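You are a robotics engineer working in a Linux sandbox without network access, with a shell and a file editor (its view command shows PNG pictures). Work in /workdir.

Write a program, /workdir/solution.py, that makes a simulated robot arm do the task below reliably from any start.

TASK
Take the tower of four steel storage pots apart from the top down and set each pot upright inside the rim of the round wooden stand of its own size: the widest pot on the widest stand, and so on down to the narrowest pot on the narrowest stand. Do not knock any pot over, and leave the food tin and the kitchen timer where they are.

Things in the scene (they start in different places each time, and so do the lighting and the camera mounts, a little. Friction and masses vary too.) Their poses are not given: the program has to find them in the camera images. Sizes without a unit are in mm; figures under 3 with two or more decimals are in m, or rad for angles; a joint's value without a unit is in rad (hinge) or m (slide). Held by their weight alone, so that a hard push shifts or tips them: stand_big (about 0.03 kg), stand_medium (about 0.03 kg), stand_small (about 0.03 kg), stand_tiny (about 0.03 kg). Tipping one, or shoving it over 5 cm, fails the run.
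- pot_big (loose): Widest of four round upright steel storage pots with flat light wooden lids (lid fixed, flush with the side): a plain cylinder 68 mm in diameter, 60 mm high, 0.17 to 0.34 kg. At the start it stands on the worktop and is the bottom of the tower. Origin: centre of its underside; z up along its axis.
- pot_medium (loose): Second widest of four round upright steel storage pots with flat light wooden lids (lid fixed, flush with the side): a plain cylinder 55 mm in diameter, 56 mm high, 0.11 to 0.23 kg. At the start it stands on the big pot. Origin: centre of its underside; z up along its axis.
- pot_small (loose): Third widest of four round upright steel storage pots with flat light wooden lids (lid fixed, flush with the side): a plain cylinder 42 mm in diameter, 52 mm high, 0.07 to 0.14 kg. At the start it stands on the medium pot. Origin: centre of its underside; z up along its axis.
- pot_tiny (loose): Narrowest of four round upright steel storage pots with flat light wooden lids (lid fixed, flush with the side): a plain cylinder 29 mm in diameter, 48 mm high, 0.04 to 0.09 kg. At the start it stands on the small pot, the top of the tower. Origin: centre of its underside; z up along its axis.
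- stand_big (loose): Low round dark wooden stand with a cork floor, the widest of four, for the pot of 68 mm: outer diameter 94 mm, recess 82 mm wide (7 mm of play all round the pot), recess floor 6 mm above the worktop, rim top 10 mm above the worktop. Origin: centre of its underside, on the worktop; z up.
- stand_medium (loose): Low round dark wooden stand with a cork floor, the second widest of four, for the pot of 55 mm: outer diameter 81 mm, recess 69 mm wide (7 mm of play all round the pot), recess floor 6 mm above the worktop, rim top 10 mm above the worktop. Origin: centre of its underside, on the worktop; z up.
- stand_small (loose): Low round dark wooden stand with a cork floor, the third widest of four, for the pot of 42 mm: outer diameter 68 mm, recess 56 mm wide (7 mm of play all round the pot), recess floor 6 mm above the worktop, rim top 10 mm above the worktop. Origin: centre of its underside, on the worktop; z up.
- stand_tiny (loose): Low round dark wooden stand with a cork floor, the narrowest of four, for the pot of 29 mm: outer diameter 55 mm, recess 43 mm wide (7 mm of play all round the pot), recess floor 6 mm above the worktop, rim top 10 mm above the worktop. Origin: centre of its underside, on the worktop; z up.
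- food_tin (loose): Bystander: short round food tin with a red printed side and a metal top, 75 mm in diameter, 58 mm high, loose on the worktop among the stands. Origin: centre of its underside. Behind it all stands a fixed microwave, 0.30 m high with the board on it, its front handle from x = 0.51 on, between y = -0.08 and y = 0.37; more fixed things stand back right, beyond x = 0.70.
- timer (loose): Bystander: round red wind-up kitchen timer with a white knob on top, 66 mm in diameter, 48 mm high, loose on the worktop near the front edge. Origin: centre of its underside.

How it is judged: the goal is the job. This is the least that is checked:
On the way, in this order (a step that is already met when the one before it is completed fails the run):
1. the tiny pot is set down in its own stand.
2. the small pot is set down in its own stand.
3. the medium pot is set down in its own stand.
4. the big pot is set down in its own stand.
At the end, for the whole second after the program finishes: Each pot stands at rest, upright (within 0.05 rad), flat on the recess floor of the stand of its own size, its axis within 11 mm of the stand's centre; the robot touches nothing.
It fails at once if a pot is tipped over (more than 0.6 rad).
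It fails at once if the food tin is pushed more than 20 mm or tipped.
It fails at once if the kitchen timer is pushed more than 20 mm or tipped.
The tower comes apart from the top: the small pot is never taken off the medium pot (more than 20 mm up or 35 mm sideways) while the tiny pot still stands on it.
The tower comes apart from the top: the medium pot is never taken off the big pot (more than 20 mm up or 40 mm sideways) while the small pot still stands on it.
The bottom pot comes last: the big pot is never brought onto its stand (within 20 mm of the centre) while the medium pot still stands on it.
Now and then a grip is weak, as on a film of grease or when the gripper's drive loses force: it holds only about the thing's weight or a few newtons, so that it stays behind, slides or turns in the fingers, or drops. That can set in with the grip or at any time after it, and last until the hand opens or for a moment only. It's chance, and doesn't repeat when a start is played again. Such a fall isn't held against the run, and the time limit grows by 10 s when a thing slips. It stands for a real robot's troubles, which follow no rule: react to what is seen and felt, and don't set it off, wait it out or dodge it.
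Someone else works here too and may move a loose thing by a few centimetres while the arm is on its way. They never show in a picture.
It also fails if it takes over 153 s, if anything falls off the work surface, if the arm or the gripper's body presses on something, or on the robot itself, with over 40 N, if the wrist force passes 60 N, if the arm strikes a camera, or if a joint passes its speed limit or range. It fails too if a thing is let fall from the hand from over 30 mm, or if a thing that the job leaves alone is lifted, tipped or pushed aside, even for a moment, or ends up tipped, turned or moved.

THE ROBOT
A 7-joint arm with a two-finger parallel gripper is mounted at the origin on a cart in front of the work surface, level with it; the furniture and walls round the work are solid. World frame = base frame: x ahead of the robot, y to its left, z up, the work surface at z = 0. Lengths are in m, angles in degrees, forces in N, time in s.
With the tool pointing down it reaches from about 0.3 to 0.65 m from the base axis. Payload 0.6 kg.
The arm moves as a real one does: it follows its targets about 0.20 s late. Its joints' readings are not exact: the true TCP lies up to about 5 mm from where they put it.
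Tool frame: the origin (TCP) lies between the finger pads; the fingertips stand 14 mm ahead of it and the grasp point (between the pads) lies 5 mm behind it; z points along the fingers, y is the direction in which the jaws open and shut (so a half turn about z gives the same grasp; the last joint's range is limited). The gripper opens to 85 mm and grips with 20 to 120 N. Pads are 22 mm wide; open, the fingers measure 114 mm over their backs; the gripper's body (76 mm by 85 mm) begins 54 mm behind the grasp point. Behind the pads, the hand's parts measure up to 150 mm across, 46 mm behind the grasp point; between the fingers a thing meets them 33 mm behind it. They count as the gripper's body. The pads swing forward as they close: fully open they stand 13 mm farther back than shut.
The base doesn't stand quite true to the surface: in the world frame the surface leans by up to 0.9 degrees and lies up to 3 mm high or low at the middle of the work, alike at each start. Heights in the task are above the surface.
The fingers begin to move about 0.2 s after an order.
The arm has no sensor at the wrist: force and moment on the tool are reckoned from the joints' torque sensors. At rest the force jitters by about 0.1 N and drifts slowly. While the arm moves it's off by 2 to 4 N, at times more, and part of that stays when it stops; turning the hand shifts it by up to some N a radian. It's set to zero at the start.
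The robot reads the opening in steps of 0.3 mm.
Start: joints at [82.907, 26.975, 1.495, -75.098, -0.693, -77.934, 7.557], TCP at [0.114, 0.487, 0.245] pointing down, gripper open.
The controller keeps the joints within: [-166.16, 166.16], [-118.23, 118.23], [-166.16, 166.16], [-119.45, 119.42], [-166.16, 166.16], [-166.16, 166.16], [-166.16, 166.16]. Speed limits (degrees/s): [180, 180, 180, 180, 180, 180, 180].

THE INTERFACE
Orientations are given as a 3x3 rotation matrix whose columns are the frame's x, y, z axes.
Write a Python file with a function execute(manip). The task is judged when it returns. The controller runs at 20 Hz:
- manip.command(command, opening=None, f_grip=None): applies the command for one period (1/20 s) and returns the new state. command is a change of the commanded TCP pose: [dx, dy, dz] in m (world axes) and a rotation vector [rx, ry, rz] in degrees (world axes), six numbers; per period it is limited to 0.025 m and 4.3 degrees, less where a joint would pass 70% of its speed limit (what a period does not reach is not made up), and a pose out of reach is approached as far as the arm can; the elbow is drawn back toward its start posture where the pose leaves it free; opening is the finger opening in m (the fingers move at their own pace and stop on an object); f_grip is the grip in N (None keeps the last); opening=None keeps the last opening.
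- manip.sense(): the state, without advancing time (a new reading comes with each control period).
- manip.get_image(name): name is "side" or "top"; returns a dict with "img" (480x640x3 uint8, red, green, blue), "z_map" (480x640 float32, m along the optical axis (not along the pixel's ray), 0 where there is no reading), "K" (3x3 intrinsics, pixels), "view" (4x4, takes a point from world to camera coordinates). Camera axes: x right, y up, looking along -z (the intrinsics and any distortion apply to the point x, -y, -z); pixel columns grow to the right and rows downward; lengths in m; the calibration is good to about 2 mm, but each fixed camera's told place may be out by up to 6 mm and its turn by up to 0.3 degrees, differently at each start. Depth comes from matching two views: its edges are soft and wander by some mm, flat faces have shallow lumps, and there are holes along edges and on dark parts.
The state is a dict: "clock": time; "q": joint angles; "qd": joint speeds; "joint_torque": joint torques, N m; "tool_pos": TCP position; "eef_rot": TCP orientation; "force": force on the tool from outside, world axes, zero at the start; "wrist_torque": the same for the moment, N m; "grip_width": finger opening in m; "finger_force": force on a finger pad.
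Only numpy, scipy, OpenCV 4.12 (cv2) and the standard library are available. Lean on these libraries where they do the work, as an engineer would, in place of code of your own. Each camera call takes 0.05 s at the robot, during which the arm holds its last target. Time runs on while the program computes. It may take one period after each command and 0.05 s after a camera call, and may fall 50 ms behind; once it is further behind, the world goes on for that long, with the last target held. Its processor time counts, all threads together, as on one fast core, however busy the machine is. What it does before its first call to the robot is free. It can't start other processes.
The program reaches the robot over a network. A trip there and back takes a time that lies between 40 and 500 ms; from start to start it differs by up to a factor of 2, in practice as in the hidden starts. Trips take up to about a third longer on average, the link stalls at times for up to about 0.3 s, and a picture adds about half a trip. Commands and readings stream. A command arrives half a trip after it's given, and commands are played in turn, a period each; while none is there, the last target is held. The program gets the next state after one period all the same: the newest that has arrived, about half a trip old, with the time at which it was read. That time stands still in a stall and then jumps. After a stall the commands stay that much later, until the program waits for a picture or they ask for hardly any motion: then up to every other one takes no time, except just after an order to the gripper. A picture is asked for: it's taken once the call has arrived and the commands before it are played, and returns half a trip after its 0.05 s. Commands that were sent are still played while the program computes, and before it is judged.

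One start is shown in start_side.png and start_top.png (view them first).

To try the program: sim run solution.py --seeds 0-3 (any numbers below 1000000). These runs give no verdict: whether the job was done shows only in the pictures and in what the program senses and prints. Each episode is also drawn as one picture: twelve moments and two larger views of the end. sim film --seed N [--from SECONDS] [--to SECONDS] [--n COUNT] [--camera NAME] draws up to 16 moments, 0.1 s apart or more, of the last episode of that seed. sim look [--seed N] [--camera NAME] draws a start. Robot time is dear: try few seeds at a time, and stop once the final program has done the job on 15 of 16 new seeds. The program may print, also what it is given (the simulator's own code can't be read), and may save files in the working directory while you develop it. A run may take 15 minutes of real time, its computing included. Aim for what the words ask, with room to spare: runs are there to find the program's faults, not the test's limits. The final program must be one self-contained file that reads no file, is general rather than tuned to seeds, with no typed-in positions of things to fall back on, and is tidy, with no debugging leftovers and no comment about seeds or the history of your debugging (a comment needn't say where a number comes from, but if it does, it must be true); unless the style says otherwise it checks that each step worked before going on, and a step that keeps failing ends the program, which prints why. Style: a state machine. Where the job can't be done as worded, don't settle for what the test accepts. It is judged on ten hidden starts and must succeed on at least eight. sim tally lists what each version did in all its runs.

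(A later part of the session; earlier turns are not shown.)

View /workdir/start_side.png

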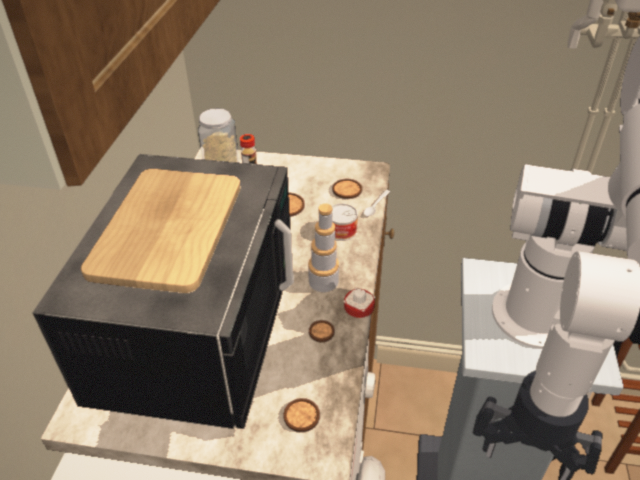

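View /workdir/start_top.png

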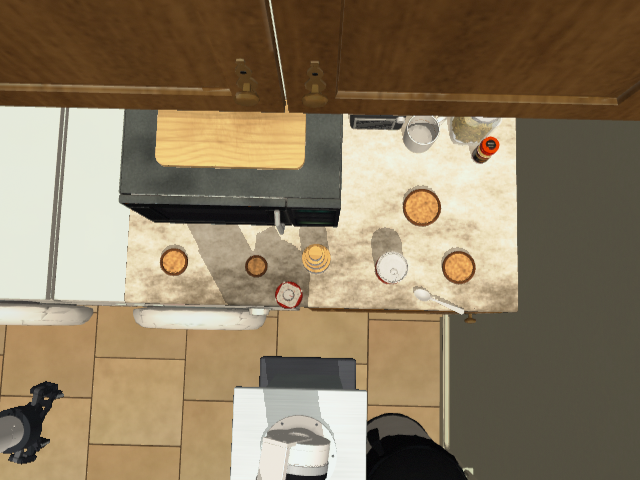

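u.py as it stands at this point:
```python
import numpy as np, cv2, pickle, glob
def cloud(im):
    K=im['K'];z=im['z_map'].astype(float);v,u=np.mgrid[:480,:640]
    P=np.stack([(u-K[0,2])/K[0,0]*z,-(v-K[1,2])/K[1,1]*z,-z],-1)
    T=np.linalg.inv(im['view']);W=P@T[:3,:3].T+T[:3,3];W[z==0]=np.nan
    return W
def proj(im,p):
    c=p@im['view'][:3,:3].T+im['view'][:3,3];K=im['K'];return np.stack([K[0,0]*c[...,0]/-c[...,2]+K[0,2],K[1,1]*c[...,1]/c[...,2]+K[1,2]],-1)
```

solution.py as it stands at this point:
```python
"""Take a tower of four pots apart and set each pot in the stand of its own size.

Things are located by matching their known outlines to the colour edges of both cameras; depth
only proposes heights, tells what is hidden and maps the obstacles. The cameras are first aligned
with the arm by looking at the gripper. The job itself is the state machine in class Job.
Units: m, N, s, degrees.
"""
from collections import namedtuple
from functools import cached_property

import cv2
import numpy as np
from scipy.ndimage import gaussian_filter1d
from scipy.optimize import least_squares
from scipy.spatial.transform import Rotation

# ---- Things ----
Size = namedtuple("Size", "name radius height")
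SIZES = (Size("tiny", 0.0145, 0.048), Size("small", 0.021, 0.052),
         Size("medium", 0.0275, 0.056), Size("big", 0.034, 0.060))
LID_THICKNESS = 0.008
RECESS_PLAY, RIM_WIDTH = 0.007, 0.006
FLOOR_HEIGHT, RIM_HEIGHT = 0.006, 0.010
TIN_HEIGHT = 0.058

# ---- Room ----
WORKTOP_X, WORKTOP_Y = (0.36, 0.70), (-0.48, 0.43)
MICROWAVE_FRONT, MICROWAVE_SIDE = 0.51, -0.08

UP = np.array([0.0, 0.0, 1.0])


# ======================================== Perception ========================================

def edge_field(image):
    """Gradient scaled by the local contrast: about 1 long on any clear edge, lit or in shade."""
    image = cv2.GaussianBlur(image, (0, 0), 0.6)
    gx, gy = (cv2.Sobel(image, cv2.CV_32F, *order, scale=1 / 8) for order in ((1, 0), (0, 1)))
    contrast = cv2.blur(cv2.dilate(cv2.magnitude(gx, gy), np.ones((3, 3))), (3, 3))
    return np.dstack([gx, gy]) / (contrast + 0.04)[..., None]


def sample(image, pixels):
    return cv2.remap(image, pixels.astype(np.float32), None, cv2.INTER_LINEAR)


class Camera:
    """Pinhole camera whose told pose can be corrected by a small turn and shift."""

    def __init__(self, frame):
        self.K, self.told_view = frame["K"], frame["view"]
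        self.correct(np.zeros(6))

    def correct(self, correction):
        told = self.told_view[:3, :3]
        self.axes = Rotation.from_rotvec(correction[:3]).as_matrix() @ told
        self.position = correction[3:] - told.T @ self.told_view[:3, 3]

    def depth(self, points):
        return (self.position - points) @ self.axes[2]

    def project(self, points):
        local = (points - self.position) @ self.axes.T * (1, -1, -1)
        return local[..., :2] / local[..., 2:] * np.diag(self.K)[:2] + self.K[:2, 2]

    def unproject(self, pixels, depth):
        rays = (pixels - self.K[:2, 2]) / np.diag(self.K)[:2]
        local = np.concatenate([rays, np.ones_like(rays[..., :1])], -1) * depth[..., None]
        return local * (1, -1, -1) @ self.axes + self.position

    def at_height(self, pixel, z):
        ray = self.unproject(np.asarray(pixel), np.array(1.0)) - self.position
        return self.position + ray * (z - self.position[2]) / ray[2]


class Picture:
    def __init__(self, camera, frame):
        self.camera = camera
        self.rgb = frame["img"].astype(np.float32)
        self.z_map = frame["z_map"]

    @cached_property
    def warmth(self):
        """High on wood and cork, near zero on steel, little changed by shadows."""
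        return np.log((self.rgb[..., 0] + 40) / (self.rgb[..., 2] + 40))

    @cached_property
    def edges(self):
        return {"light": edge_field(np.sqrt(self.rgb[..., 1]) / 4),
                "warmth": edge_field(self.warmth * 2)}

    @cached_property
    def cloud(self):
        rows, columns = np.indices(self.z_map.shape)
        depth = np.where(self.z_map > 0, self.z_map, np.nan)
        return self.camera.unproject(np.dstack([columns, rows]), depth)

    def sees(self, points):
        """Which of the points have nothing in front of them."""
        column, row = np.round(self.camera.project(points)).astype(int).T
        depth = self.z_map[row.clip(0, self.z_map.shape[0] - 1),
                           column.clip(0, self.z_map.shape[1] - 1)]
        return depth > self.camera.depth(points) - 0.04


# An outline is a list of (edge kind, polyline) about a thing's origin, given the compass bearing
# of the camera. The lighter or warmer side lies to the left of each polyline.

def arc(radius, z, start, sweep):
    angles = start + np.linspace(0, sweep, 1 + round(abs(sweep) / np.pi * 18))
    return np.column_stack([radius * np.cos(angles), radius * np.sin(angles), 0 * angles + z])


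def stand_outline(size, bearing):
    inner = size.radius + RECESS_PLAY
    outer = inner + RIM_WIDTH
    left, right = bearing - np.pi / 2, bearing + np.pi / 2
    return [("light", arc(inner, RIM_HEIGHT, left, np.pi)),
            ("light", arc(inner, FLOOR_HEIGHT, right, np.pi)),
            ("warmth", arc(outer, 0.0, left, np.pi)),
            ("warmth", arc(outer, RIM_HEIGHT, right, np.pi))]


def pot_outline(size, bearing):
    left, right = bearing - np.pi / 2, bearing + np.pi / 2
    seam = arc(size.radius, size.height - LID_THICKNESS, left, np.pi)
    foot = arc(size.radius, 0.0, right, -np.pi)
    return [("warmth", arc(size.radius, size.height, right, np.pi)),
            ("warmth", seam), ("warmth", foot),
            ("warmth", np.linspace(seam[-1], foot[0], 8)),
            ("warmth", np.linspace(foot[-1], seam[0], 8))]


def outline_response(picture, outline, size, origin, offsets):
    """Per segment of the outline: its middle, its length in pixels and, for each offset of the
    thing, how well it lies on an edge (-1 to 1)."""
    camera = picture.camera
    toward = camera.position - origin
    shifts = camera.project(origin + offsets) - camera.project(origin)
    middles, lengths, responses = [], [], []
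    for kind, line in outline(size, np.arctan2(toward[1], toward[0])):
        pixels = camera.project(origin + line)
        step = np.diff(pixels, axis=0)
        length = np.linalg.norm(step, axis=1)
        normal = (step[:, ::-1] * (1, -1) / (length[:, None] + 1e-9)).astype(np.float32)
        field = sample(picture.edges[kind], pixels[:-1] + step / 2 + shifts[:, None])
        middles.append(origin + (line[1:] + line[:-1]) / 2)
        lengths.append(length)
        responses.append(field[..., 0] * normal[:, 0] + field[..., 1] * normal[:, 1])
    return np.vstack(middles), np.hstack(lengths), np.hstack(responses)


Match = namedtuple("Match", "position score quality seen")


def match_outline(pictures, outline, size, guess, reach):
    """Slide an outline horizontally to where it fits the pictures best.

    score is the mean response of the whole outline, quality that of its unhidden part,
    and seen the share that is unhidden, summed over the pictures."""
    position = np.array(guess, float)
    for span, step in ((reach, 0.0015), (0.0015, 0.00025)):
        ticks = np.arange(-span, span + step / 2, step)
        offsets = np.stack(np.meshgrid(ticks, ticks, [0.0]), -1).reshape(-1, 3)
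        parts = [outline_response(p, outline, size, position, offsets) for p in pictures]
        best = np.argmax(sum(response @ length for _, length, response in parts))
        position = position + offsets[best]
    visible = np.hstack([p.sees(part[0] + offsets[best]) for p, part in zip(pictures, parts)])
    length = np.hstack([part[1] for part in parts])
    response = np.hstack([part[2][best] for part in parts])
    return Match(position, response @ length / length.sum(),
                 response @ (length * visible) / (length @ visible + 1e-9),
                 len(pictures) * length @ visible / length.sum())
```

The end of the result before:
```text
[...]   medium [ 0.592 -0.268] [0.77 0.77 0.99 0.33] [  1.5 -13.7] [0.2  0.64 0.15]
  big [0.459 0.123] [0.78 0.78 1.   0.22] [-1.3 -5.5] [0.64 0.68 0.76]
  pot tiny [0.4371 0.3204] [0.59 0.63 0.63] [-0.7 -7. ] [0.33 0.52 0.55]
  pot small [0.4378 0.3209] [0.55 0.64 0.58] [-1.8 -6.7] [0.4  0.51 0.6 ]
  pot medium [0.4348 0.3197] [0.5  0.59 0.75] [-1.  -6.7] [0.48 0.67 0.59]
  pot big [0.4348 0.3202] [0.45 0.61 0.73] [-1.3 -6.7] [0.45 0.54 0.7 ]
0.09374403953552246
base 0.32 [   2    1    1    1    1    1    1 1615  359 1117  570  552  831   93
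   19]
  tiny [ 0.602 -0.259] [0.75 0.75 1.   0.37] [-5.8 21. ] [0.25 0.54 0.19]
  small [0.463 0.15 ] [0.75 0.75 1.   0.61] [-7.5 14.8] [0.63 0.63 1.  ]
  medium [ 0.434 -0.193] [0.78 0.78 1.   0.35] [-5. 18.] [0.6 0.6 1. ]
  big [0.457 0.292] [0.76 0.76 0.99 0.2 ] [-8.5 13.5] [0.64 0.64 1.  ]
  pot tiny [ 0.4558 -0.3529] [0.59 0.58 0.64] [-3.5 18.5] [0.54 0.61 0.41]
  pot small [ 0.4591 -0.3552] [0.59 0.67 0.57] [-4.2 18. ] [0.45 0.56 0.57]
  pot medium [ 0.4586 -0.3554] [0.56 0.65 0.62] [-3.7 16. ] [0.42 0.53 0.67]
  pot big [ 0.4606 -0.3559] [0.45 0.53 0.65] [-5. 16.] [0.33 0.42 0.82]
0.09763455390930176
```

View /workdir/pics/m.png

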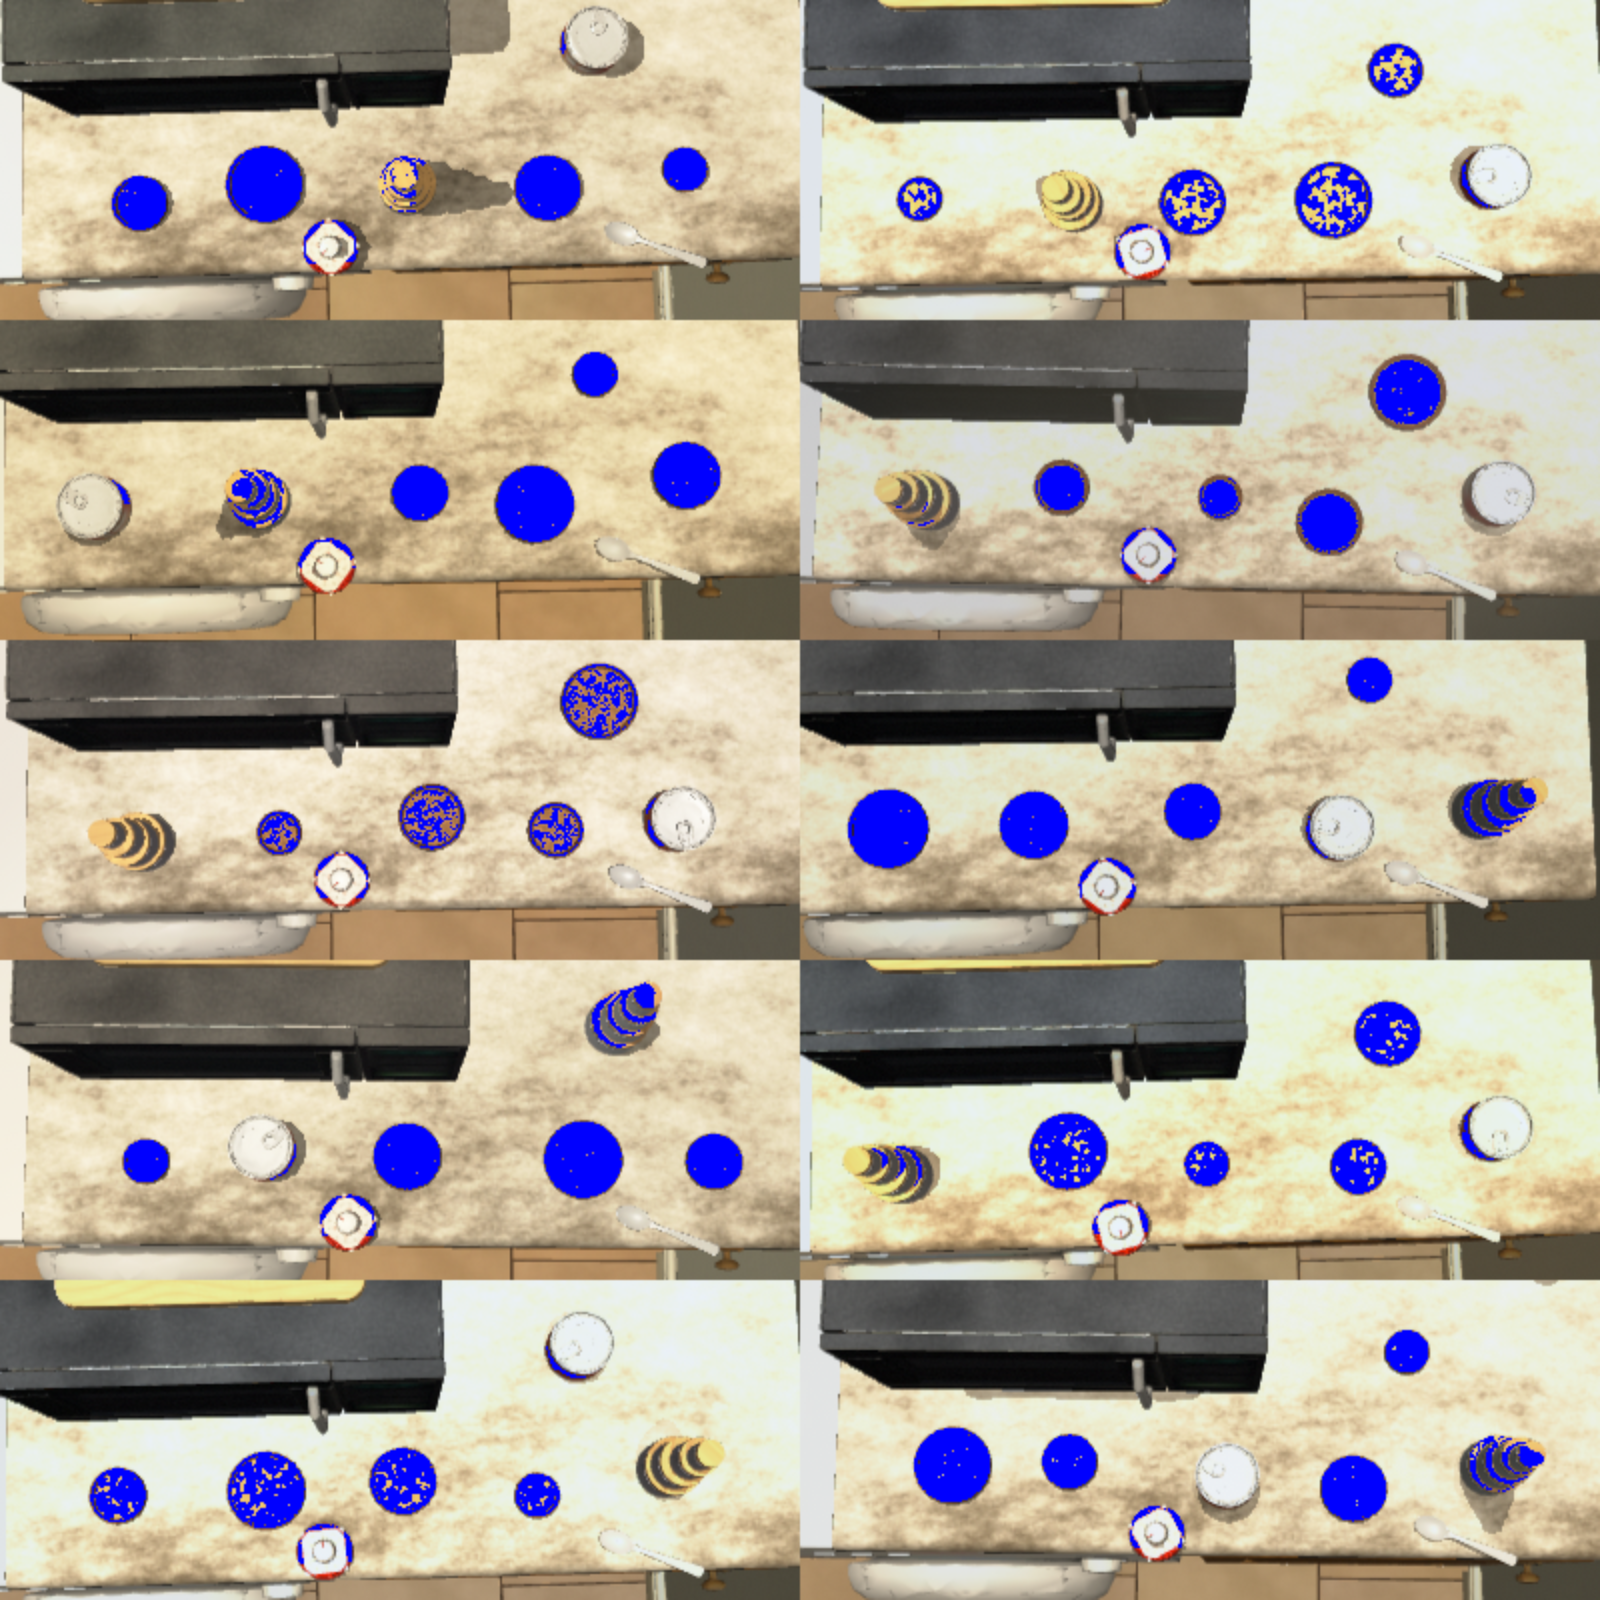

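```bash
cd /workdir; python3 -c "
from u import *
D=[(d['top'][0],d['side'][0]) for d in (pickle.load(open(f,'rb')) for f in sorted(glob.glob('data/g_*')))]
for t,s in D:
  for im in (t,s):
    W=cloud(im).reshape(-1,3);m=(W[:,0]>.55)&(W[:,0]<.66)&(W[:,2]>.5)&(W[:,2]<.9)&(W[:,1]<.3)
    h=(W[:,0]>.48)&(W[:,0]<.535)&(W[:,2]>.04)&(W[:,2]<.3)&(W[:,1]>-.1)
    print(np.round(np.percentile(W[m],[1,50,99],axis=0),3).tolist() if m.any() else None,np.round(np.percentile(W[h],[3,50,97],axis=0),3).tolist() if h.any() else None)
log,sh=pickle.load(open('data/e1.pkl','rb'))
for k in (8,13):
  W=cloud(sh[k][1]).reshape(-1,3);p=sh[k][0]['tool_pos'];W=W[(W[:,2]>.35)&(W[:,0]<.59)&(W[:,0]>.2)&(W[:,2]<.8)]-p
  for x in np.arange(-.15,.1,.02):
    m=(abs(W[:,0]-x)<.01)
    if m.sum()>10:print(k,round(x,2),np.round(np.percentile(W[m,2],97),3),np.round(np.percentile(W[m,1],[2,98]),3))
"
```

```text
[[0.587, -0.525, 0.519], [0.61, -0.055, 0.804], [0.625, 0.291, 0.898]] [[0.481, -0.038, 0.042], [0.522, 0.05, 0.068], [0.534, 0.067, 0.135]]
[[0.606, 0.023, 0.625], [0.611, 0.232, 0.682], [0.629, 0.299, 0.738]] [[0.483, -0.028, 0.044], [0.529, 0.05, 0.123], [0.535, 0.057, 0.195]]
[[0.582, -0.515, 0.52], [0.604, -0.04, 0.803], [0.615, 0.29, 0.898]] [[0.528, -0.037, 0.047], [0.534, -0.017, 0.183], [0.535, 0.365, 0.245]]
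[[0.604, 0.056, 0.642], [0.608, 0.234, 0.688], [0.618, 0.299, 0.744]] [[0.513, 0.021, 0.053], [0.525, 0.039, 0.134], [0.535, 0.05, 0.218]]
[[0.585, -0.523, 0.52], [0.607, -0.044, 0.804], [0.621, 0.291, 0.898]] [[0.515, -0.006, 0.043], [0.525, 0.045, 0.154], [0.535, 0.054, 0.224]]
[[0.6, 0.121, 0.644], [0.604, 0.255, 0.684], [0.617, 0.299, 0.724]] [[0.515, -0.034, 0.051], [0.525, 0.044, 0.132], [0.535, 0.066, 0.226]]
[[0.591, -0.378, 0.654], [0.608, -0.027, 0.809], [0.619, 0.292, 0.898]] [[0.48, 0.051, 0.042], [0.486, 0.144, 0.054], [0.531, 0.172, 0.068]]
[[0.601, 0.067, 0.633], [0.605, 0.237, 0.681], [0.618, 0.299, 0.733]] [[0.482, 0.034, 0.041], [0.525, 0.053, 0.094], [0.535, 0.346, 0.256]]
8 -0.15 0.385 [-0.529  0.085]
8 -0.13 0.382 [-0.527  0.082]
8 -0.11 0.376 [-0.526  0.084]
8 -0.09 0.374 [-0.526  0.089]
8 -0.07 0.372 [-0.526  0.118]
8 -0.05 0.361 [-0.527  0.119]
8 -0.03 0.366 [-0.527  0.122]
8 -0.01 0.37 [-0.527  0.125]
8 0.01 0.367 [-0.528  0.126]
8 0.03 0.358 [-0.528  0.094]
8 0.05 0.194 [-0.527 -0.027]
8 0.07 0.196 [-0.528 -0.521]
8 0.09 0.202 [-0.527 -0.519]
13 -0.15 0.428 [-0.226  0.299]
13 -0.13 0.422 [-0.227  0.163]
13 -0.11 0.418 [-0.228  0.156]
13 -0.09 0.409 [-0.228  0.15 ]
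13 -0.07 0.394 [-0.227  0.136]
13 -0.05 0.393 [-0.227  0.127]
13 -0.03 0.385 [-0.226  0.121]
13 -0.01 0.372 [-0.227  0.119]
13 0.01 0.369 [-0.228  0.128]
13 0.03 0.37 [-0.231  0.126]
13 0.05 0.378 [-0.231  0.119]
13 0.07 0.623 [-0.229  0.366]
```

```bash
cd /workdir; python3 - <<'E'
s=open('solution.py').read()
s=s.replace('''        column, row = np.round(self.camera.project(points)).astype(int).T
        depth = self.z_map[row.clip(0, self.z_map.shape[0] - 1),
                           column.clip(0, self.z_map.shape[1] - 1)]
        return depth > self.camera.depth(points) - 0.04
''','''        farthest = cv2.dilate(self.z_map, np.ones((5, 5)))
        depth = sample(farthest, self.camera.project(points)[None])[0]
        return depth > self.camera.depth(points) - 0.03
''')
s=s.replace('''    def sees(self, points):''','''    def patch(self, image, point, half=2):
        """The values of an image of this camera around a point."""
        column, row = np.round(self.camera.project(point)).astype(int)
        return image[row - half:row + half + 1, column - half:column + half + 1]

    def sees(self, points):''')
s=s.replace("((reach, 0.0015), (0.0015, 0.00025))","((reach, 0.002), (0.002, 0.00025))")
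s=s.replace('''UP = np.array([0.0, 0.0, 1.0])
''','''LANE_X, LANE_END_Y = 0.455, -0.17       # the hand passes the microwave no farther out than this
CEILING = 0.245                         # highest TCP that keeps the wrist under the wall cabinet
VIEW_X, VIEW_Z = 0.28, 0.27             # drawn back to here, the arm hides nothing on the worktop

# ---- Robot ----
PERIOD = 0.05
START_POSITION = (0.114, 0.487, 0.245)
FULL_OPENING = 0.085
TIP_AHEAD = 0.014                       # shut fingertips ahead of the TCP
GRIP_FORCE = 25.0
TRAVEL_SPEED, CARRY_SPEED, NEAR_SPEED, CREEP_SPEED = 0.30, 0.15, 0.05, 0.008
TURN_SPEED = 50.0
BUMP_FORCE, TOUCH_FORCE = 15.0, 5.0
FAR_RADIUS, FAR_LEAN = 0.60, 6.0        # far out, the hand leans back to gain reach

# ---- Job ----
LIFT = 0.045                            # longer than the pads' overlap with a pot
CLEARANCE = 0.035
SEATED_WITHIN = 0.0055
MAX_TRIES = 5

UP = np.array([0.0, 0.0, 1.0])
''').replace("-0.08\n\nLANE","-0.08\nLANE")
s+='''

def hand_parts():
    """The shut gripper as convex solids in the tool frame."""
    prisms = ((7.3, [(0, 14), (13, 14), (14.7, -40), (0, -40)]),
              (11, [(0, 14), (6.5, 14), (6.5, -23), (0, -23)]),
              (11, [(0, -27), (32, -27), (62, -67), (53, -95), (0, -95)]),
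              (17, [(0, -45), (19, -45), (19, -110), (0, -110)]))
    parts = [np.array([(x, side * y, z) for x in (-half, half) for y, z in profile]) / 1000
             for half, profile in prisms for side in (-1, 1)]
    return parts + [np.vstack([arc(0.037, z, 0, 2 * np.pi) for z in (-0.108, -0.151)])]


def find_hand(picture, state):
    """A point of the shut gripper as the joints put it and the pixel where it is seen, or None."""
    reach, fine = 16, 4
    parts = [part @ state["eef_rot"].T + state["tool_pos"] for part in hand_parts()]
    projected = [picture.camera.project(part) for part in parts]
    low = np.vstack(projected).min(0).astype(int) - 4
    high = np.vstack(projected).max(0).astype(int) + 5
    mask = np.full((high - low)[::-1] * fine, 255, np.uint8)
    for pixels in projected:
        corners = np.round(((pixels - low + 0.5) * fine - 0.5) * 16).astype(np.int32)
        cv2.fillConvexPoly(mask, cv2.convexHull(corners), 0, shift=4)
    mask = cv2.resize(mask, tuple(high - low), interpolation=cv2.INTER_AREA)
    mask = cv2.GaussianBlur(mask.astype(np.float32), (0, 0), 0.5)
    template = np.dstack([cv2.Sobel(mask, cv2.CV_32F, *order) for order in ((1, 0), (0, 1))])
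    window = picture.edges["light"][low[1] - reach:high[1] + reach, low[0] - reach:high[0] + reach]
    score = cv2.matchTemplate(window, template, cv2.TM_CCORR)
    score /= np.linalg.norm(template, axis=2).sum()
    _, peak, _, (x, y) = cv2.minMaxLoc(score)
    if peak < 0.2 or not 0 < min(x, y) <= max(x, y) < 2 * reach:
        return None
    subpixel = [(a - c) / (2 * (a - 2 * b + c))
                for a, b, c in (score[y, x - 1:x + 2], score[y - 1:y + 2, x])]
    point = state["tool_pos"] - 0.05 * state["eef_rot"][:, 2]
    return point, picture.camera.project(point) + (x - reach, y - reach) + subpixel


def over_worktop(points):
    x, y = points[..., 0], points[..., 1]
    return ((WORKTOP_X[0] < x) & (x < WORKTOP_X[1]) & (WORKTOP_Y[0] < y) & (y < WORKTOP_Y[1])
            & ((x < MICROWAVE_FRONT - 0.01) | (y < MICROWAVE_SIDE - 0.02)))


class Scene:
    """What is known of the worktop and the things on it, in the frame of the arm's readings."""

    def __init__(self):
        self.plane = np.zeros(3)        # height in the middle, slopes along x and y
        self.stands, self.pots = {}, {}
        self.top = self.side = None     # the last pictures with a free view
        self.heights = self.obstacles = None

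    def table(self, points):
        return self.plane[0] + (points[..., :2] - (0.45, 0.0)) @ self.plane[1:]

    def above_table(self, point, height=0.0):
        return np.append(point[:2], self.table(np.asarray(point)) + height)

    def take_in(self, top, side):
        """Keep two free views and map all that rises above the stands."""
        self.top, self.side = top, side
        heights = top.cloud[..., 2] - self.table(top.cloud)
        inside = over_worktop(top.cloud) & (heights > -0.04) & (heights < 0.25)
        heights = np.where(inside, heights - np.median(heights[inside]), 0.0)
        self.heights = cv2.medianBlur(heights.astype(np.float32), 3)
        self.worktop_warmth = np.median(top.warmth[inside])
        raised = inside & (self.heights > 0.02)
        self.obstacles = top.cloud[raised]
        self.obstacles[:, 2] = self.table(self.obstacles) + self.heights[raised]

    def wood_at(self, point):
        """Whether the top view shows wood or cork at this point, at about its height."""
        height = self.top.patch(self.heights, point).max()
        warmth = np.median(self.top.patch(self.top.warmth, point))
        return (abs(height - (point[2] - self.table(point))) < 0.022
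                and warmth > self.worktop_warmth + 0.05)

    def scan(self, outline, size, height):
        """The best match in each tile of the worktop, for a thing standing at the given height."""
        tiles = [self.above_table((x, y), height) for x in np.arange(WORKTOP_X[0] + 0.05, WORKTOP_X[1], 0.1)
                 for y in np.arange(WORKTOP_Y[0] + 0.05, WORKTOP_Y[1], 0.1)]
        return [match_outline([self.top], outline, size, tile, 0.05)
                for tile in tiles if over_worktop(tile - (0.04, 0.04, 0.0))]

    def find_stand(self, size):
        matches = [m for m in self.scan(stand_outline, size, 0.0)
                   if m.score > 0.45 and self.wood_at(m.position + FLOOR_HEIGHT * UP)]
        if matches:
            best = max(matches, key=lambda m: m.score)
            self.stands[size] = self.above_table(best.position)
        return bool(matches)

    def find_tower(self):
        row, column = np.unravel_index(cv2.blur(self.heights, (5, 5)).argmax(), self.heights.shape)
        height = sum(size.height for size in SIZES)
        if abs(self.heights[row, column] - height) > 0.03:
            return False
        axis = self.top.camera.at_height((column, row), height)
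        for size in SIZES:
            height -= size.height
            guess = self.above_table(axis, height)
            self.pots[size] = match_outline([self.top], pot_outline, size, guess, 0.012).position
        return True

    def align(self, sightings):
        """Correct both cameras and fit the worktop, so that they agree with the arm on where
        the hand was, and with each other on where the stands and pots are."""
        top, side = self.top.camera, self.side.camera
        landmarks = []
        for outline, things in ((stand_outline, self.stands), (pot_outline, self.pots)):
            for size, position in things.items():
                a = match_outline([self.top], outline, size, position, 0.004)
                b = match_outline([self.side], outline, size, position, 0.03)
                if a.score > 0.45 and b.score > 0.3:
                    middle = UP * (FLOOR_HEIGHT if things is self.stands else size.height / 2)
                    landmarks.append((top.project(a.position + middle),
                                      side.project(b.position + middle),
                                      (position + middle)[2] - self.table(position)))
        camera_spread = [0.004] * 3 + [0.005] * 3
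        spread = np.array(camera_spread * 2 + [0.005, 0.01, 0.01])

        def misfit(unknowns):
            top.correct(unknowns[:6] * spread[:6])
            side.correct(unknowns[6:12] * spread[6:12])
            self.plane = unknowns[12:] * spread[12:]
            errors = [(camera.project(point) - pixel) / blur
                      for camera, point, pixel, blur in sightings]
            for top_pixel, side_pixel, height in landmarks:
                z = self.table(top.at_height(top_pixel, height)) + height
                errors.append((side.project(top.at_height(top_pixel, z)) - side_pixel) / 0.5)
            return np.concatenate([unknowns, *errors])

        anchors = [(things, size, top.project(position), position[2] - self.table(position))
                   for things in (self.stands, self.pots) for size, position in things.items()]
        fit = least_squares(misfit, np.zeros(len(spread)), loss="soft_l1", f_scale=2.0)
        errors = misfit(fit.x)[len(spread):]
        for things, size, pixel, height in anchors:
            z = self.table(top.at_height(pixel, height)) + height
            things[size] = top.at_height(pixel, z)
        print("DBG align", np.round(fit.x * spread * 1000, 1), np.round(errors, 1))
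        return len(landmarks) >= 2 and np.sqrt(np.mean(errors ** 2)) < 2.0

    def track_stand(self, size, pictures):
        """Follow a stand that may have been moved; False if too little of it can be seen."""
        match = match_outline(pictures, stand_outline, size, self.stands[size], 0.055)
        print("DBG stand", size.name, np.round((match.position - self.stands[size]) * 1000, 1), np.round(match[1:], 2))
        found = match.quality > 0.4 and match.quality * match.seen > 0.13
        if found:
            self.stands[size] = self.above_table(match.position)
        return found

    def track_pot(self, size, pictures):
        """Follow a pot that may have been moved; False if too little of it can be seen."""
        match = match_outline(pictures, pot_outline, size, self.pots[size], 0.055)
        print("DBG pot", size.name, np.round((match.position - self.pots[size]) * 1000, 1), np.round(match[1:], 2))
        found = match.quality > 0.35 and match.quality * match.seen > 0.2
        if found:
            self.pots[size] = match.position
        return found

    def find_pot(self, size):
        """Look for an upright pot where it was last known, and failing that everywhere."""
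        def plausible(match):
            return match.score > 0.3 and self.wood_at(match.position + size.height * UP)

        pictures = [self.top, self.side] if self.side.sees(self.pots[size][None] + size.height * UP)[0] else [self.top]
        match = match_outline(pictures, pot_outline, size, self.pots[size], 0.055)
        print("DBG find", size.name, np.round((match.position - self.pots[size]) * 1000, 1), np.round(match[1:], 2), len(pictures))
        if not plausible(match):
            matches = [m for height in (FLOOR_HEIGHT / 2, TIN_HEIGHT)
                       for m in self.scan(pot_outline, size, height) if plausible(m)]
            print("DBG scan", [(np.round(m.position, 3), round(m.score, 2)) for m in matches])
            if not matches:
                return False
            match = max(matches, key=lambda m: m.score)
        self.pots[size] = match.position
        return True

    def seated(self, size):
        gap = self.pots[size] - self.stands[size]
        return np.linalg.norm(gap[:2]) < SEATED_WITHIN and gap[2] < 0.02


# ========================================= Planning =========================================

def hand_rotation(yaw=0.0, lean=0.0):
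    """Fingers down and jaws along y, then leaned so that the fingers point ahead, then turned."""
    return Rotation.from_euler("xyz", [180.0, -lean, yaw], degrees=True)


def resample(corners, spacing):
    corners = np.asarray(corners, float)
    along = np.append(0.0, np.cumsum(np.linalg.norm(np.diff(corners, axis=0), axis=1)))
    marks = np.linspace(0.0, along[-1], 2 + int(along[-1] / spacing))
    return np.column_stack([np.interp(marks, along, values) for values in corners.T])


def plan_route(start, goal, obstacles, hang):
    """TCP path round the microwave that keeps a load reaching `hang` below the TCP clear of the
    obstacles, and otherwise stays as low as its lower end."""
    corners = [start[:2], goal[:2]]
    if max(start[1], goal[1]) > LANE_END_Y and abs(start[1] - goal[1]) > 0.06:
        corners[1:1] = [(min(end[0], LANE_X), end[1]) for end in (start, goal)]
    ground = resample(corners, 0.005)
    tops = np.vstack([obstacles + (hang + CLEARANCE) * UP, start, goal])
    widths = np.append(np.full(len(obstacles), 0.07), [0.0, 0.0])
    distance = np.linalg.norm(ground[:, None] - tops[:, :2], axis=2)
    z = np.max(tops[:, 2] - 1.5 * np.maximum(distance - widths, 0.0), axis=1)
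    z = np.maximum(z, min(start[2], goal[2]))
    z = np.minimum(z, np.where(ground[:, 0] > MICROWAVE_FRONT, CEILING, np.inf))
    return np.vstack([np.column_stack([ground, z]), goal])


def clearest_yaw(tcp, opening, obstacles):
    """The smallest turn of the hand that keeps fingers and knuckles clear of their neighbours."""
    microwave = resample([(WORKTOP_X[1], MICROWAVE_SIDE, 0.3), (MICROWAVE_FRONT, MICROWAVE_SIDE, 0.3),
                          (MICROWAVE_FRONT, WORKTOP_Y[1], 0.3)], 0.01)
    points = np.vstack([obstacles, microwave]) - tcp
    boxes = (((0.014, opening / 2 + 0.015), -TIP_AHEAD - 0.005), ((0.02, 0.075), 0.02))

    def merit(yaw):
        local = Rotation.from_euler("z", -yaw, degrees=True).apply(points)
        gaps = [np.linalg.norm(np.maximum(np.abs(local[local[:, 2] > underside, :2]) - half, 0), axis=1).min()
                for half, underside in boxes]
        return min(*gaps, 0.015) - 5e-5 * abs(yaw)

    return max(range(-90, 91, 15), key=merit)


# ========================================== Motion ==========================================

class Setback(Exception):
    """A step did not work, but may after a new look at the scene."""


class Failure(Exception):
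    """The job cannot go on."""


class Arm:
    """Streams smooth motions, and stops them on contact or when the load is lost."""

    def __init__(self, manip):
        self.manip = manip
        self.state = manip.sense()
        heading = self.state["eef_rot"][:, 0]
        self.position = np.array(START_POSITION)        # the commanded pose
        self.rotation = hand_rotation(np.degrees(np.arctan2(heading[1], heading[0])))
        self.load = None
        self.cameras = {}

    def step(self, position=None, rotation=None, opening=None):
        position = self.position if position is None else position
        rotation = self.rotation if rotation is None else rotation
        turn = (rotation * self.rotation.inv()).as_rotvec(degrees=True)
        self.state = self.manip.command(np.append(position - self.position, turn), opening, GRIP_FORCE)
        self.position, self.rotation = position, rotation

    def wait(self, seconds):
        for _ in range(round(seconds / PERIOD)):
            self.step()

    def halt(self):
        """Take the target back to where the arm is."""
        for position in resample([self.position, self.state["tool_pos"]], 0.015)[1:]:
            self.step(position)

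    def holding(self):
        return abs(self.state["grip_width"] - 2 * self.load.radius) < 0.005

    def move(self, path, speed, rotation=None, limit=BUMP_FORCE, settle=0.001):
        """Follow a path and come within `settle` of its end. False if stopped by a force above limit."""
        rotation = self.rotation if rotation is None else rotation
        first, turn = self.rotation, (rotation * self.rotation.inv()).as_rotvec(degrees=True)
        points = resample(np.vstack([self.position, path]), 0.001)
        steps = max(len(points) * 0.001 / speed, np.linalg.norm(turn) / TURN_SPEED) / PERIOD
        ramp = 2 + round(12 * speed)
        progress = np.pad(np.linspace(0.0, 1.0, 2 + int(steps)), ramp, mode="edge")
        poses = np.column_stack([points[np.round(progress * (len(points) - 1)).astype(int)], progress])
        poses = gaussian_filter1d(poses, ramp / 2, axis=0, mode="nearest", radius=ramp)
        forces = [self.state["force"]]
        for count in range(len(poses) + round(2.0 / PERIOD)):
            pose = poses[min(count, len(poses) - 1)]
            self.step(pose[:3], Rotation.from_rotvec(turn * pose[3], degrees=True) * first)
            if self.load and not self.holding():
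                self.halt()
                raise Setback(f"the {self.load.name} pot slipped out of the fingers")
            if np.linalg.norm(self.state["force"] - np.median(forces, axis=0)) > limit:
                self.halt()
                return False
            forces.append(self.state["force"])
            if count >= len(poses) and np.linalg.norm(self.state["tool_pos"] - self.position) < settle:
                return True
        self.position = self.state["tool_pos"].copy()
        self.rotation = Rotation.from_matrix(self.state["eef_rot"])
        raise Setback("the arm did not reach its target")

    def go(self, path, speed, rotation=None, settle=0.001):
        if not self.move(path, speed, rotation, settle=settle):
            raise Setback("the hand bumped into something")

    def set_opening(self, opening, speed=None):
        """Move the fingers, at their own pace or a slower one, until they stand still."""
        if speed:
            for width in resample([[self.state["grip_width"]], [opening]], speed * PERIOD)[:, 0]:
                self.step(opening=width)
        self.step(opening=opening)
        ordered, history = self.state["clock"], []
        while self.state["clock"] < ordered + 2.0:
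            self.step()
            width = self.state["grip_width"]
            history.append((self.state["clock"], width))
            earlier = [w for clock, w in history if ordered + 0.35 < clock < self.state["clock"] - 0.12]
            if abs(width - opening) < 0.002 or (earlier and abs(earlier[-1] - width) < 0.0005):
                break

    def look(self, name):
        frame = self.manip.get_image(name)
        self.state = self.manip.sense()
        return Picture(self.cameras.setdefault(name, Camera(frame)), frame)


# ========================================== The job =========================================

def grip_height(size):
    """Height of the TCP above the underside of a gripped pot."""
    return max(0.026, size.height - 0.028)


class Job:
    """State machine: each state is a method that does one step, checks it and returns the next.

    survey > calibrate > inspect > approach > grasp > lift > carry > lower > release > inspect ...
    A setback in any step leads to recover, and from there to inspect.
    """

    def __init__(self, manip):
        self.arm, self.scene = Arm(manip), Scene()
        self.size = SIZES[0]            # the pot being worked on
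        self.lean = 0.0
        self.tries = Counter()

    def run(self):
        state = self.survey
        try:
            while state:
                print(f"DBG {self.arm.state['clock']:.1f} {state.__name__} {np.round(self.arm.position, 3)}")
                try:
                    state = state()
                except Setback as setback:
                    print(f"{self.arm.state['clock']:.1f} s, {state.__name__}: {setback}")
                    self.count_try(state.__name__, setback)
                    state = state if state in (self.survey, self.calibrate) else self.recover
            print("Done: each pot stands in its own stand.")
        except Failure as failure:
            print(f"Stopped: {failure}")

    def count_try(self, step, reason):
        self.tries[step, self.size] += 1
        if self.tries[step, self.size] >= MAX_TRIES:
            raise Failure(f"{step} failed {MAX_TRIES} times for the {self.size.name} pot: {reason}")

    def obstacles_around(self, point):
        """The obstacles, without the current pot and what it stands on."""
        obstacles = self.scene.obstacles
        return obstacles[np.linalg.norm(obstacles[:, :2] - point[:2], axis=1) > self.size.radius + 0.012]

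    def survey(self):
        """Find the stands and the tower."""
        self.scene.take_in(self.arm.look("top"), self.arm.look("side"))
        for size in SIZES:
            if not self.scene.find_stand(size):
                raise Setback(f"the {size.name} stand was not found")
        if not self.scene.find_tower():
            raise Setback("the tower was not found")
        return self.calibrate

    def calibrate(self):
        """Show the shut gripper to the cameras at both ends of the worktop, and align them.

        On the right the forearm hides an upright hand from above, so it leans there. A leaning
        hand seems shifted along x, which runs down the picture, so that reading counts little."""
        sharp, sharp_in_y = np.array([0.5, 0.5]), np.array([0.5, 5.0])
        poses = (((0.41, 0.32, 0.28), 0.0, {"top": sharp, "side": sharp}),
                 ((0.42, -0.27, 0.28), 0.0, {"side": sharp}),
                 ((0.42, -0.27, 0.28), 32.0, {"top": sharp_in_y}))
        self.arm.step(opening=0.0)
        sightings = []
        for position, lean, views in poses:
            self.arm.go([position], TRAVEL_SPEED, hand_rotation(lean=lean))
            for name, blur in views.items():
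                picture = self.arm.look(name)
                sighting = find_hand(picture, self.arm.state)
                if sighting is None:
                    raise Setback(f"the {name} camera did not find the gripper")
                sightings.append((picture.camera, *sighting, blur))
        if not self.scene.align(sightings):
            raise Setback("the cameras and the arm do not agree")
        self.arm.step(opening=FULL_OPENING)
        return self.inspect

    def inspect(self):
        """Draw back for a free view, and choose the first pot that is not in its stand."""
        arm, scene = self.arm, self.scene
        view = np.array([VIEW_X, np.clip(arm.position[1], -0.3, 0.3), VIEW_Z])
        arm.go(plan_route(arm.position, view, scene.obstacles, TIP_AHEAD), TRAVEL_SPEED, hand_rotation(), settle=0.01)
        scene.take_in(arm.look("top"), arm.look("side"))
        for size in SIZES:
            if not (scene.track_stand(size, [scene.top]) or scene.find_stand(size)):
                raise Setback(f"the {size.name} stand was not found")
            if not scene.find_pot(size):
                raise Setback(f"the {size.name} pot was not found upright")
            print("DBG gap", size.name, np.round((scene.pots[size] - scene.stands[size]) * 1000, 1))
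            if not scene.seated(size):
                self.size = size
                self.count_try("placing", "it does not end up in its stand")
                return self.approach
        return None

    def approach(self):
        """Hover before and above the pot, and see whether it is still there."""
        arm, scene, size = self.arm, self.scene, self.size
        pot, stand = scene.pots[size], scene.stands[size]
        far = max(np.hypot(*pot[:2]), np.hypot(*stand[:2])) > FAR_RADIUS
        self.lean = FAR_LEAN if far else 0.0
        hover = pot + (-0.04, 0.0, size.height + 0.025)
        arm.step(opening=FULL_OPENING)
        arm.go(plan_route(arm.position, hover, self.obstacles_around(pot), 0.0), TRAVEL_SPEED,
               hand_rotation(lean=self.lean), settle=0.003)
        scene.track_pot(size, [arm.look("top"), arm.look("side")])
        return self.grasp

    def grasp(self):
        """Put the fingers round the pot and close them gently."""
        arm, size, pot = self.arm, self.size, self.scene.pots[self.size]
        grip = pot + grip_height(size) * UP
        yaw = clearest_yaw(grip, FULL_OPENING, self.obstacles_around(pot))
        print("DBG yaw", yaw)
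        arm.go([np.append(pot[:2], pot[2] + size.height + 0.012)], CARRY_SPEED, hand_rotation(yaw, self.lean), settle=0.003)
        arm.go([grip], NEAR_SPEED)
        arm.set_opening(min(2 * size.radius + 0.014, FULL_OPENING))
        arm.set_opening(2 * size.radius - 0.002, speed=0.03)
        arm.set_opening(0.0)
        arm.load = size
        print("DBG grip", arm.state["grip_width"], arm.state["finger_force"])
        if not arm.holding():
            raise Setback(f"the fingers closed to {arm.state['grip_width'] * 1000:.0f} mm")
        return self.lift

    def lift(self):
        """Lift straight up, far enough for a pot that stays behind to leave the fingers."""
        self.arm.go([self.arm.position + LIFT * UP], NEAR_SPEED, settle=0.003)
        self.arm.look("side")
        return self.carry

    def carry(self):
        """Carry the pot low to above its stand, and see whether the stand is still there."""
        arm, scene, size = self.arm, self.scene, self.size
        obstacles = self.obstacles_around(scene.pots[size])
        hover = scene.stands[size] + (CLEARANCE + grip_height(size)) * UP
        yaw = clearest_yaw(hover - CLEARANCE * UP, 2 * size.radius + 0.016, obstacles)
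        print("DBG yaw", yaw)
        arm.go(plan_route(arm.position, hover, obstacles, grip_height(size)), CARRY_SPEED,
               hand_rotation(yaw, self.lean), settle=0.003)
        scene.track_stand(size, [arm.look("top"), arm.look("side")])
        return self.lower

    def lower(self):
        """Lower the pot until it touches down."""
        arm, scene, size = self.arm, self.scene, self.size
        seat = scene.stands[size] + (FLOOR_HEIGHT + grip_height(size)) * UP
        arm.go([np.append(seat[:2], arm.position[2])], NEAR_SPEED)
        if arm.move([seat + 0.008 * UP], 0.02, limit=1.5 * TOUCH_FORCE, settle=0.01):
            arm.move([seat - 0.008 * UP], CREEP_SPEED, limit=TOUCH_FORCE)
        print("DBG touch", np.round((arm.state["tool_pos"] - seat) * 1000, 1))
        scene.pots[size] = scene.above_table(arm.position, FLOOR_HEIGHT)
        return self.release

    def release(self):
        """Open the fingers and rise clear of the pot."""
        arm, size = self.arm, self.size
        arm.load = None
        arm.wait(0.2)
        arm.set_opening(min(2 * size.radius + 0.016, FULL_OPENING), speed=0.04)
        arm.go([arm.position + 0.06 * UP], CARRY_SPEED, settle=0.01)
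        return self.inspect

    def recover(self):
        """Let go and rise."""
        arm = self.arm
        arm.load = None
        arm.wait(0.5)
        arm.go([np.append(arm.position[:2], max(arm.position[2], min(arm.position[2] + 0.05, CEILING)))], NEAR_SPEED, settle=0.01)
        return self.inspect


def execute(manip):
    Job(manip).run()
'''
s=s.replace("from collections import namedtuple","from collections import Counter, namedtuple")
open('solution.py','w').write(s)
E
cat > mkdev.py <<'E'
s=open('solution.py').read()+'''

_execute=execute
def execute(manip):
    import pickle, time, os
    class M:
        log=[];pics=[]
        def sense(s): return manip.sense()
        def command(s,*a,**k):
            r=manip.command(*a,**k); s.log.append((a,r)); return r
        def get_image(s,n):
            r=manip.get_image(n); s.pics.append((n,manip.sense(),r)); return r
    m=M(); name='data/r_%d.pkl'%(time.time()*1000%1e9); print(name)
    try: _execute(m)
    finally: pickle.dump((m.log,m.pics),open(name,'wb'))
'''
open('dev.py','w').write(s)
E
python3 mkdev.py; python3 -c "
from u import *
from solution import *
import time
print(hand_rotation(0,32).as_matrix())
for f in sorted(glob.glob('data/c_*')):
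  sh=pickle.load(open(f,'rb'));t0=time.time();ct,cs=Camera(sh[0][1]),Camera(sh[0][2]);S=Scene();S.take_in(Picture(ct,sh[0][1]),Picture(cs,sh[0][2]))
  print([S.find_stand(z) for z in SIZES],S.find_tower(),time.time()-t0)
  G=[(c,*find_hand(Picture(c,sh[k][j]),sh[k][0]),np.array(b)) for c,k,j,b in ((ct,2,1,(5,.5)),(ct,1,1,(.5,5)),(cs,3,2,.5),(cs,5,2,.5),(ct,4,1,(.5,5)))]
  print(S.align(G),time.time()-t0)
"
```

```text
[[ 8.48048096e-01 -6.48963931e-17  5.29919264e-01]
 [ 6.16297582e-33 -1.00000000e+00 -1.22464680e-16]
 [ 5.29919264e-01  1.03855939e-16 -8.48048096e-01]]
[True, True, True, True] True 0.4205632209777832
DBG align [-1.4 -0.2 -3.3  2.9 -2.2  5.3 -1.3  2.3  3.5  1.9  0.2 -2.6 -7.3  1.2
 -3.6] [ 0.5 -0.1 -0.2 -0.4 -0.4  0.9  0.3 -0.5  0.6 -0.3  0.5 -1.  -0.4  0.2
 -0.  -0.3 -0.  -0.3  0.2  0.4 -0.   0.2 -0.1  0.4]
True 0.5414524078369141
[True, True, True, True] True 0.4304816722869873
DBG align [-0.5 -3.1 -2.4 -0.3 -3.9  3.8 -3.1  1.9  1.4  2.8 -0.1 -9.9 -4.9 -0.5
 -0.6] [ 0.5 -0.  -0.1 -0.4 -0.3  0.9  0.3 -0.4  0.5 -0.3 -0.  -1.8  0.6 -1.5
 -0.  -0.1 -0.7  0.9  0.2  1.8]
True 0.5200066566467285
[True, True, True, True] True 0.4238443374633789
DBG align [-0.6 -1.4  2.6 -0.6 -0.2 -0.4  0.3 -0.1 -1.6  0.2 -0.5 -3.5 -9.3  0.1
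  5.1] [ 0.5 -0.2  0.  -0.3  0.1  0.2  0.1  0.3  0.2 -0.2 -0.2 -0.7  1.8 -0.4
 -0.4  0.  -0.3  0.1 -0.8 -0.3 -0.   0.5  0.2  0.2]
True 0.5356917381286621
[True, True, True, True] True 0.42023277282714844
DBG align [ 1.9 -0.3  3.   1.5 -0.8  2.9  0.7 -0.   4.6 -0.  -2.1 -3.4 -8.  -0.2
 -6.9] [ 0.5 -0.6 -0.1 -0.4 -0.   0.3  0.6  0.2  0.3 -0.2 -0.1 -1.  -0.1 -0.4
 -0.1  0.2 -0.1  0.3 -0.2  0.1  0.   0.1]
True 0.5329623222351074
[True, True, True, True] True 0.42448854446411133
DBG align [-0.  -1.3 -0.5  0.3  0.2 -0.7  3.1 -1.2  0.6  1.6  2.3 -7.9 -6.4 -1.7
  7.1] [ 0.4  0.1  0.  -0.4 -0.2  0.4  0.1  0.2  0.2 -0.3  0.2 -0.4 -0.1  0.3
  0.1 -1.3  0.5  0.  -0.6  0.   0.   0.7]
True 0.5374672412872314
[True, True, True, True] True 0.4077630043029785
DBG align [ 3.5  0.2 -2.3 -3.5 -2.6  0.5 -3.9  3.1  2.7 -0.1 -2.8  0.2 -7.4  1.4
 -6.2] [ 0.4  0.1  0.1 -0.4 -0.4  0.6  0.5 -0.4  0.2 -0.2  0.1 -0.4  0.3 -1.3
 -0.3  0.2  0.2  0.2 -0.1  0.1 -0.2  0.7]
True 0.5138864517211914
```

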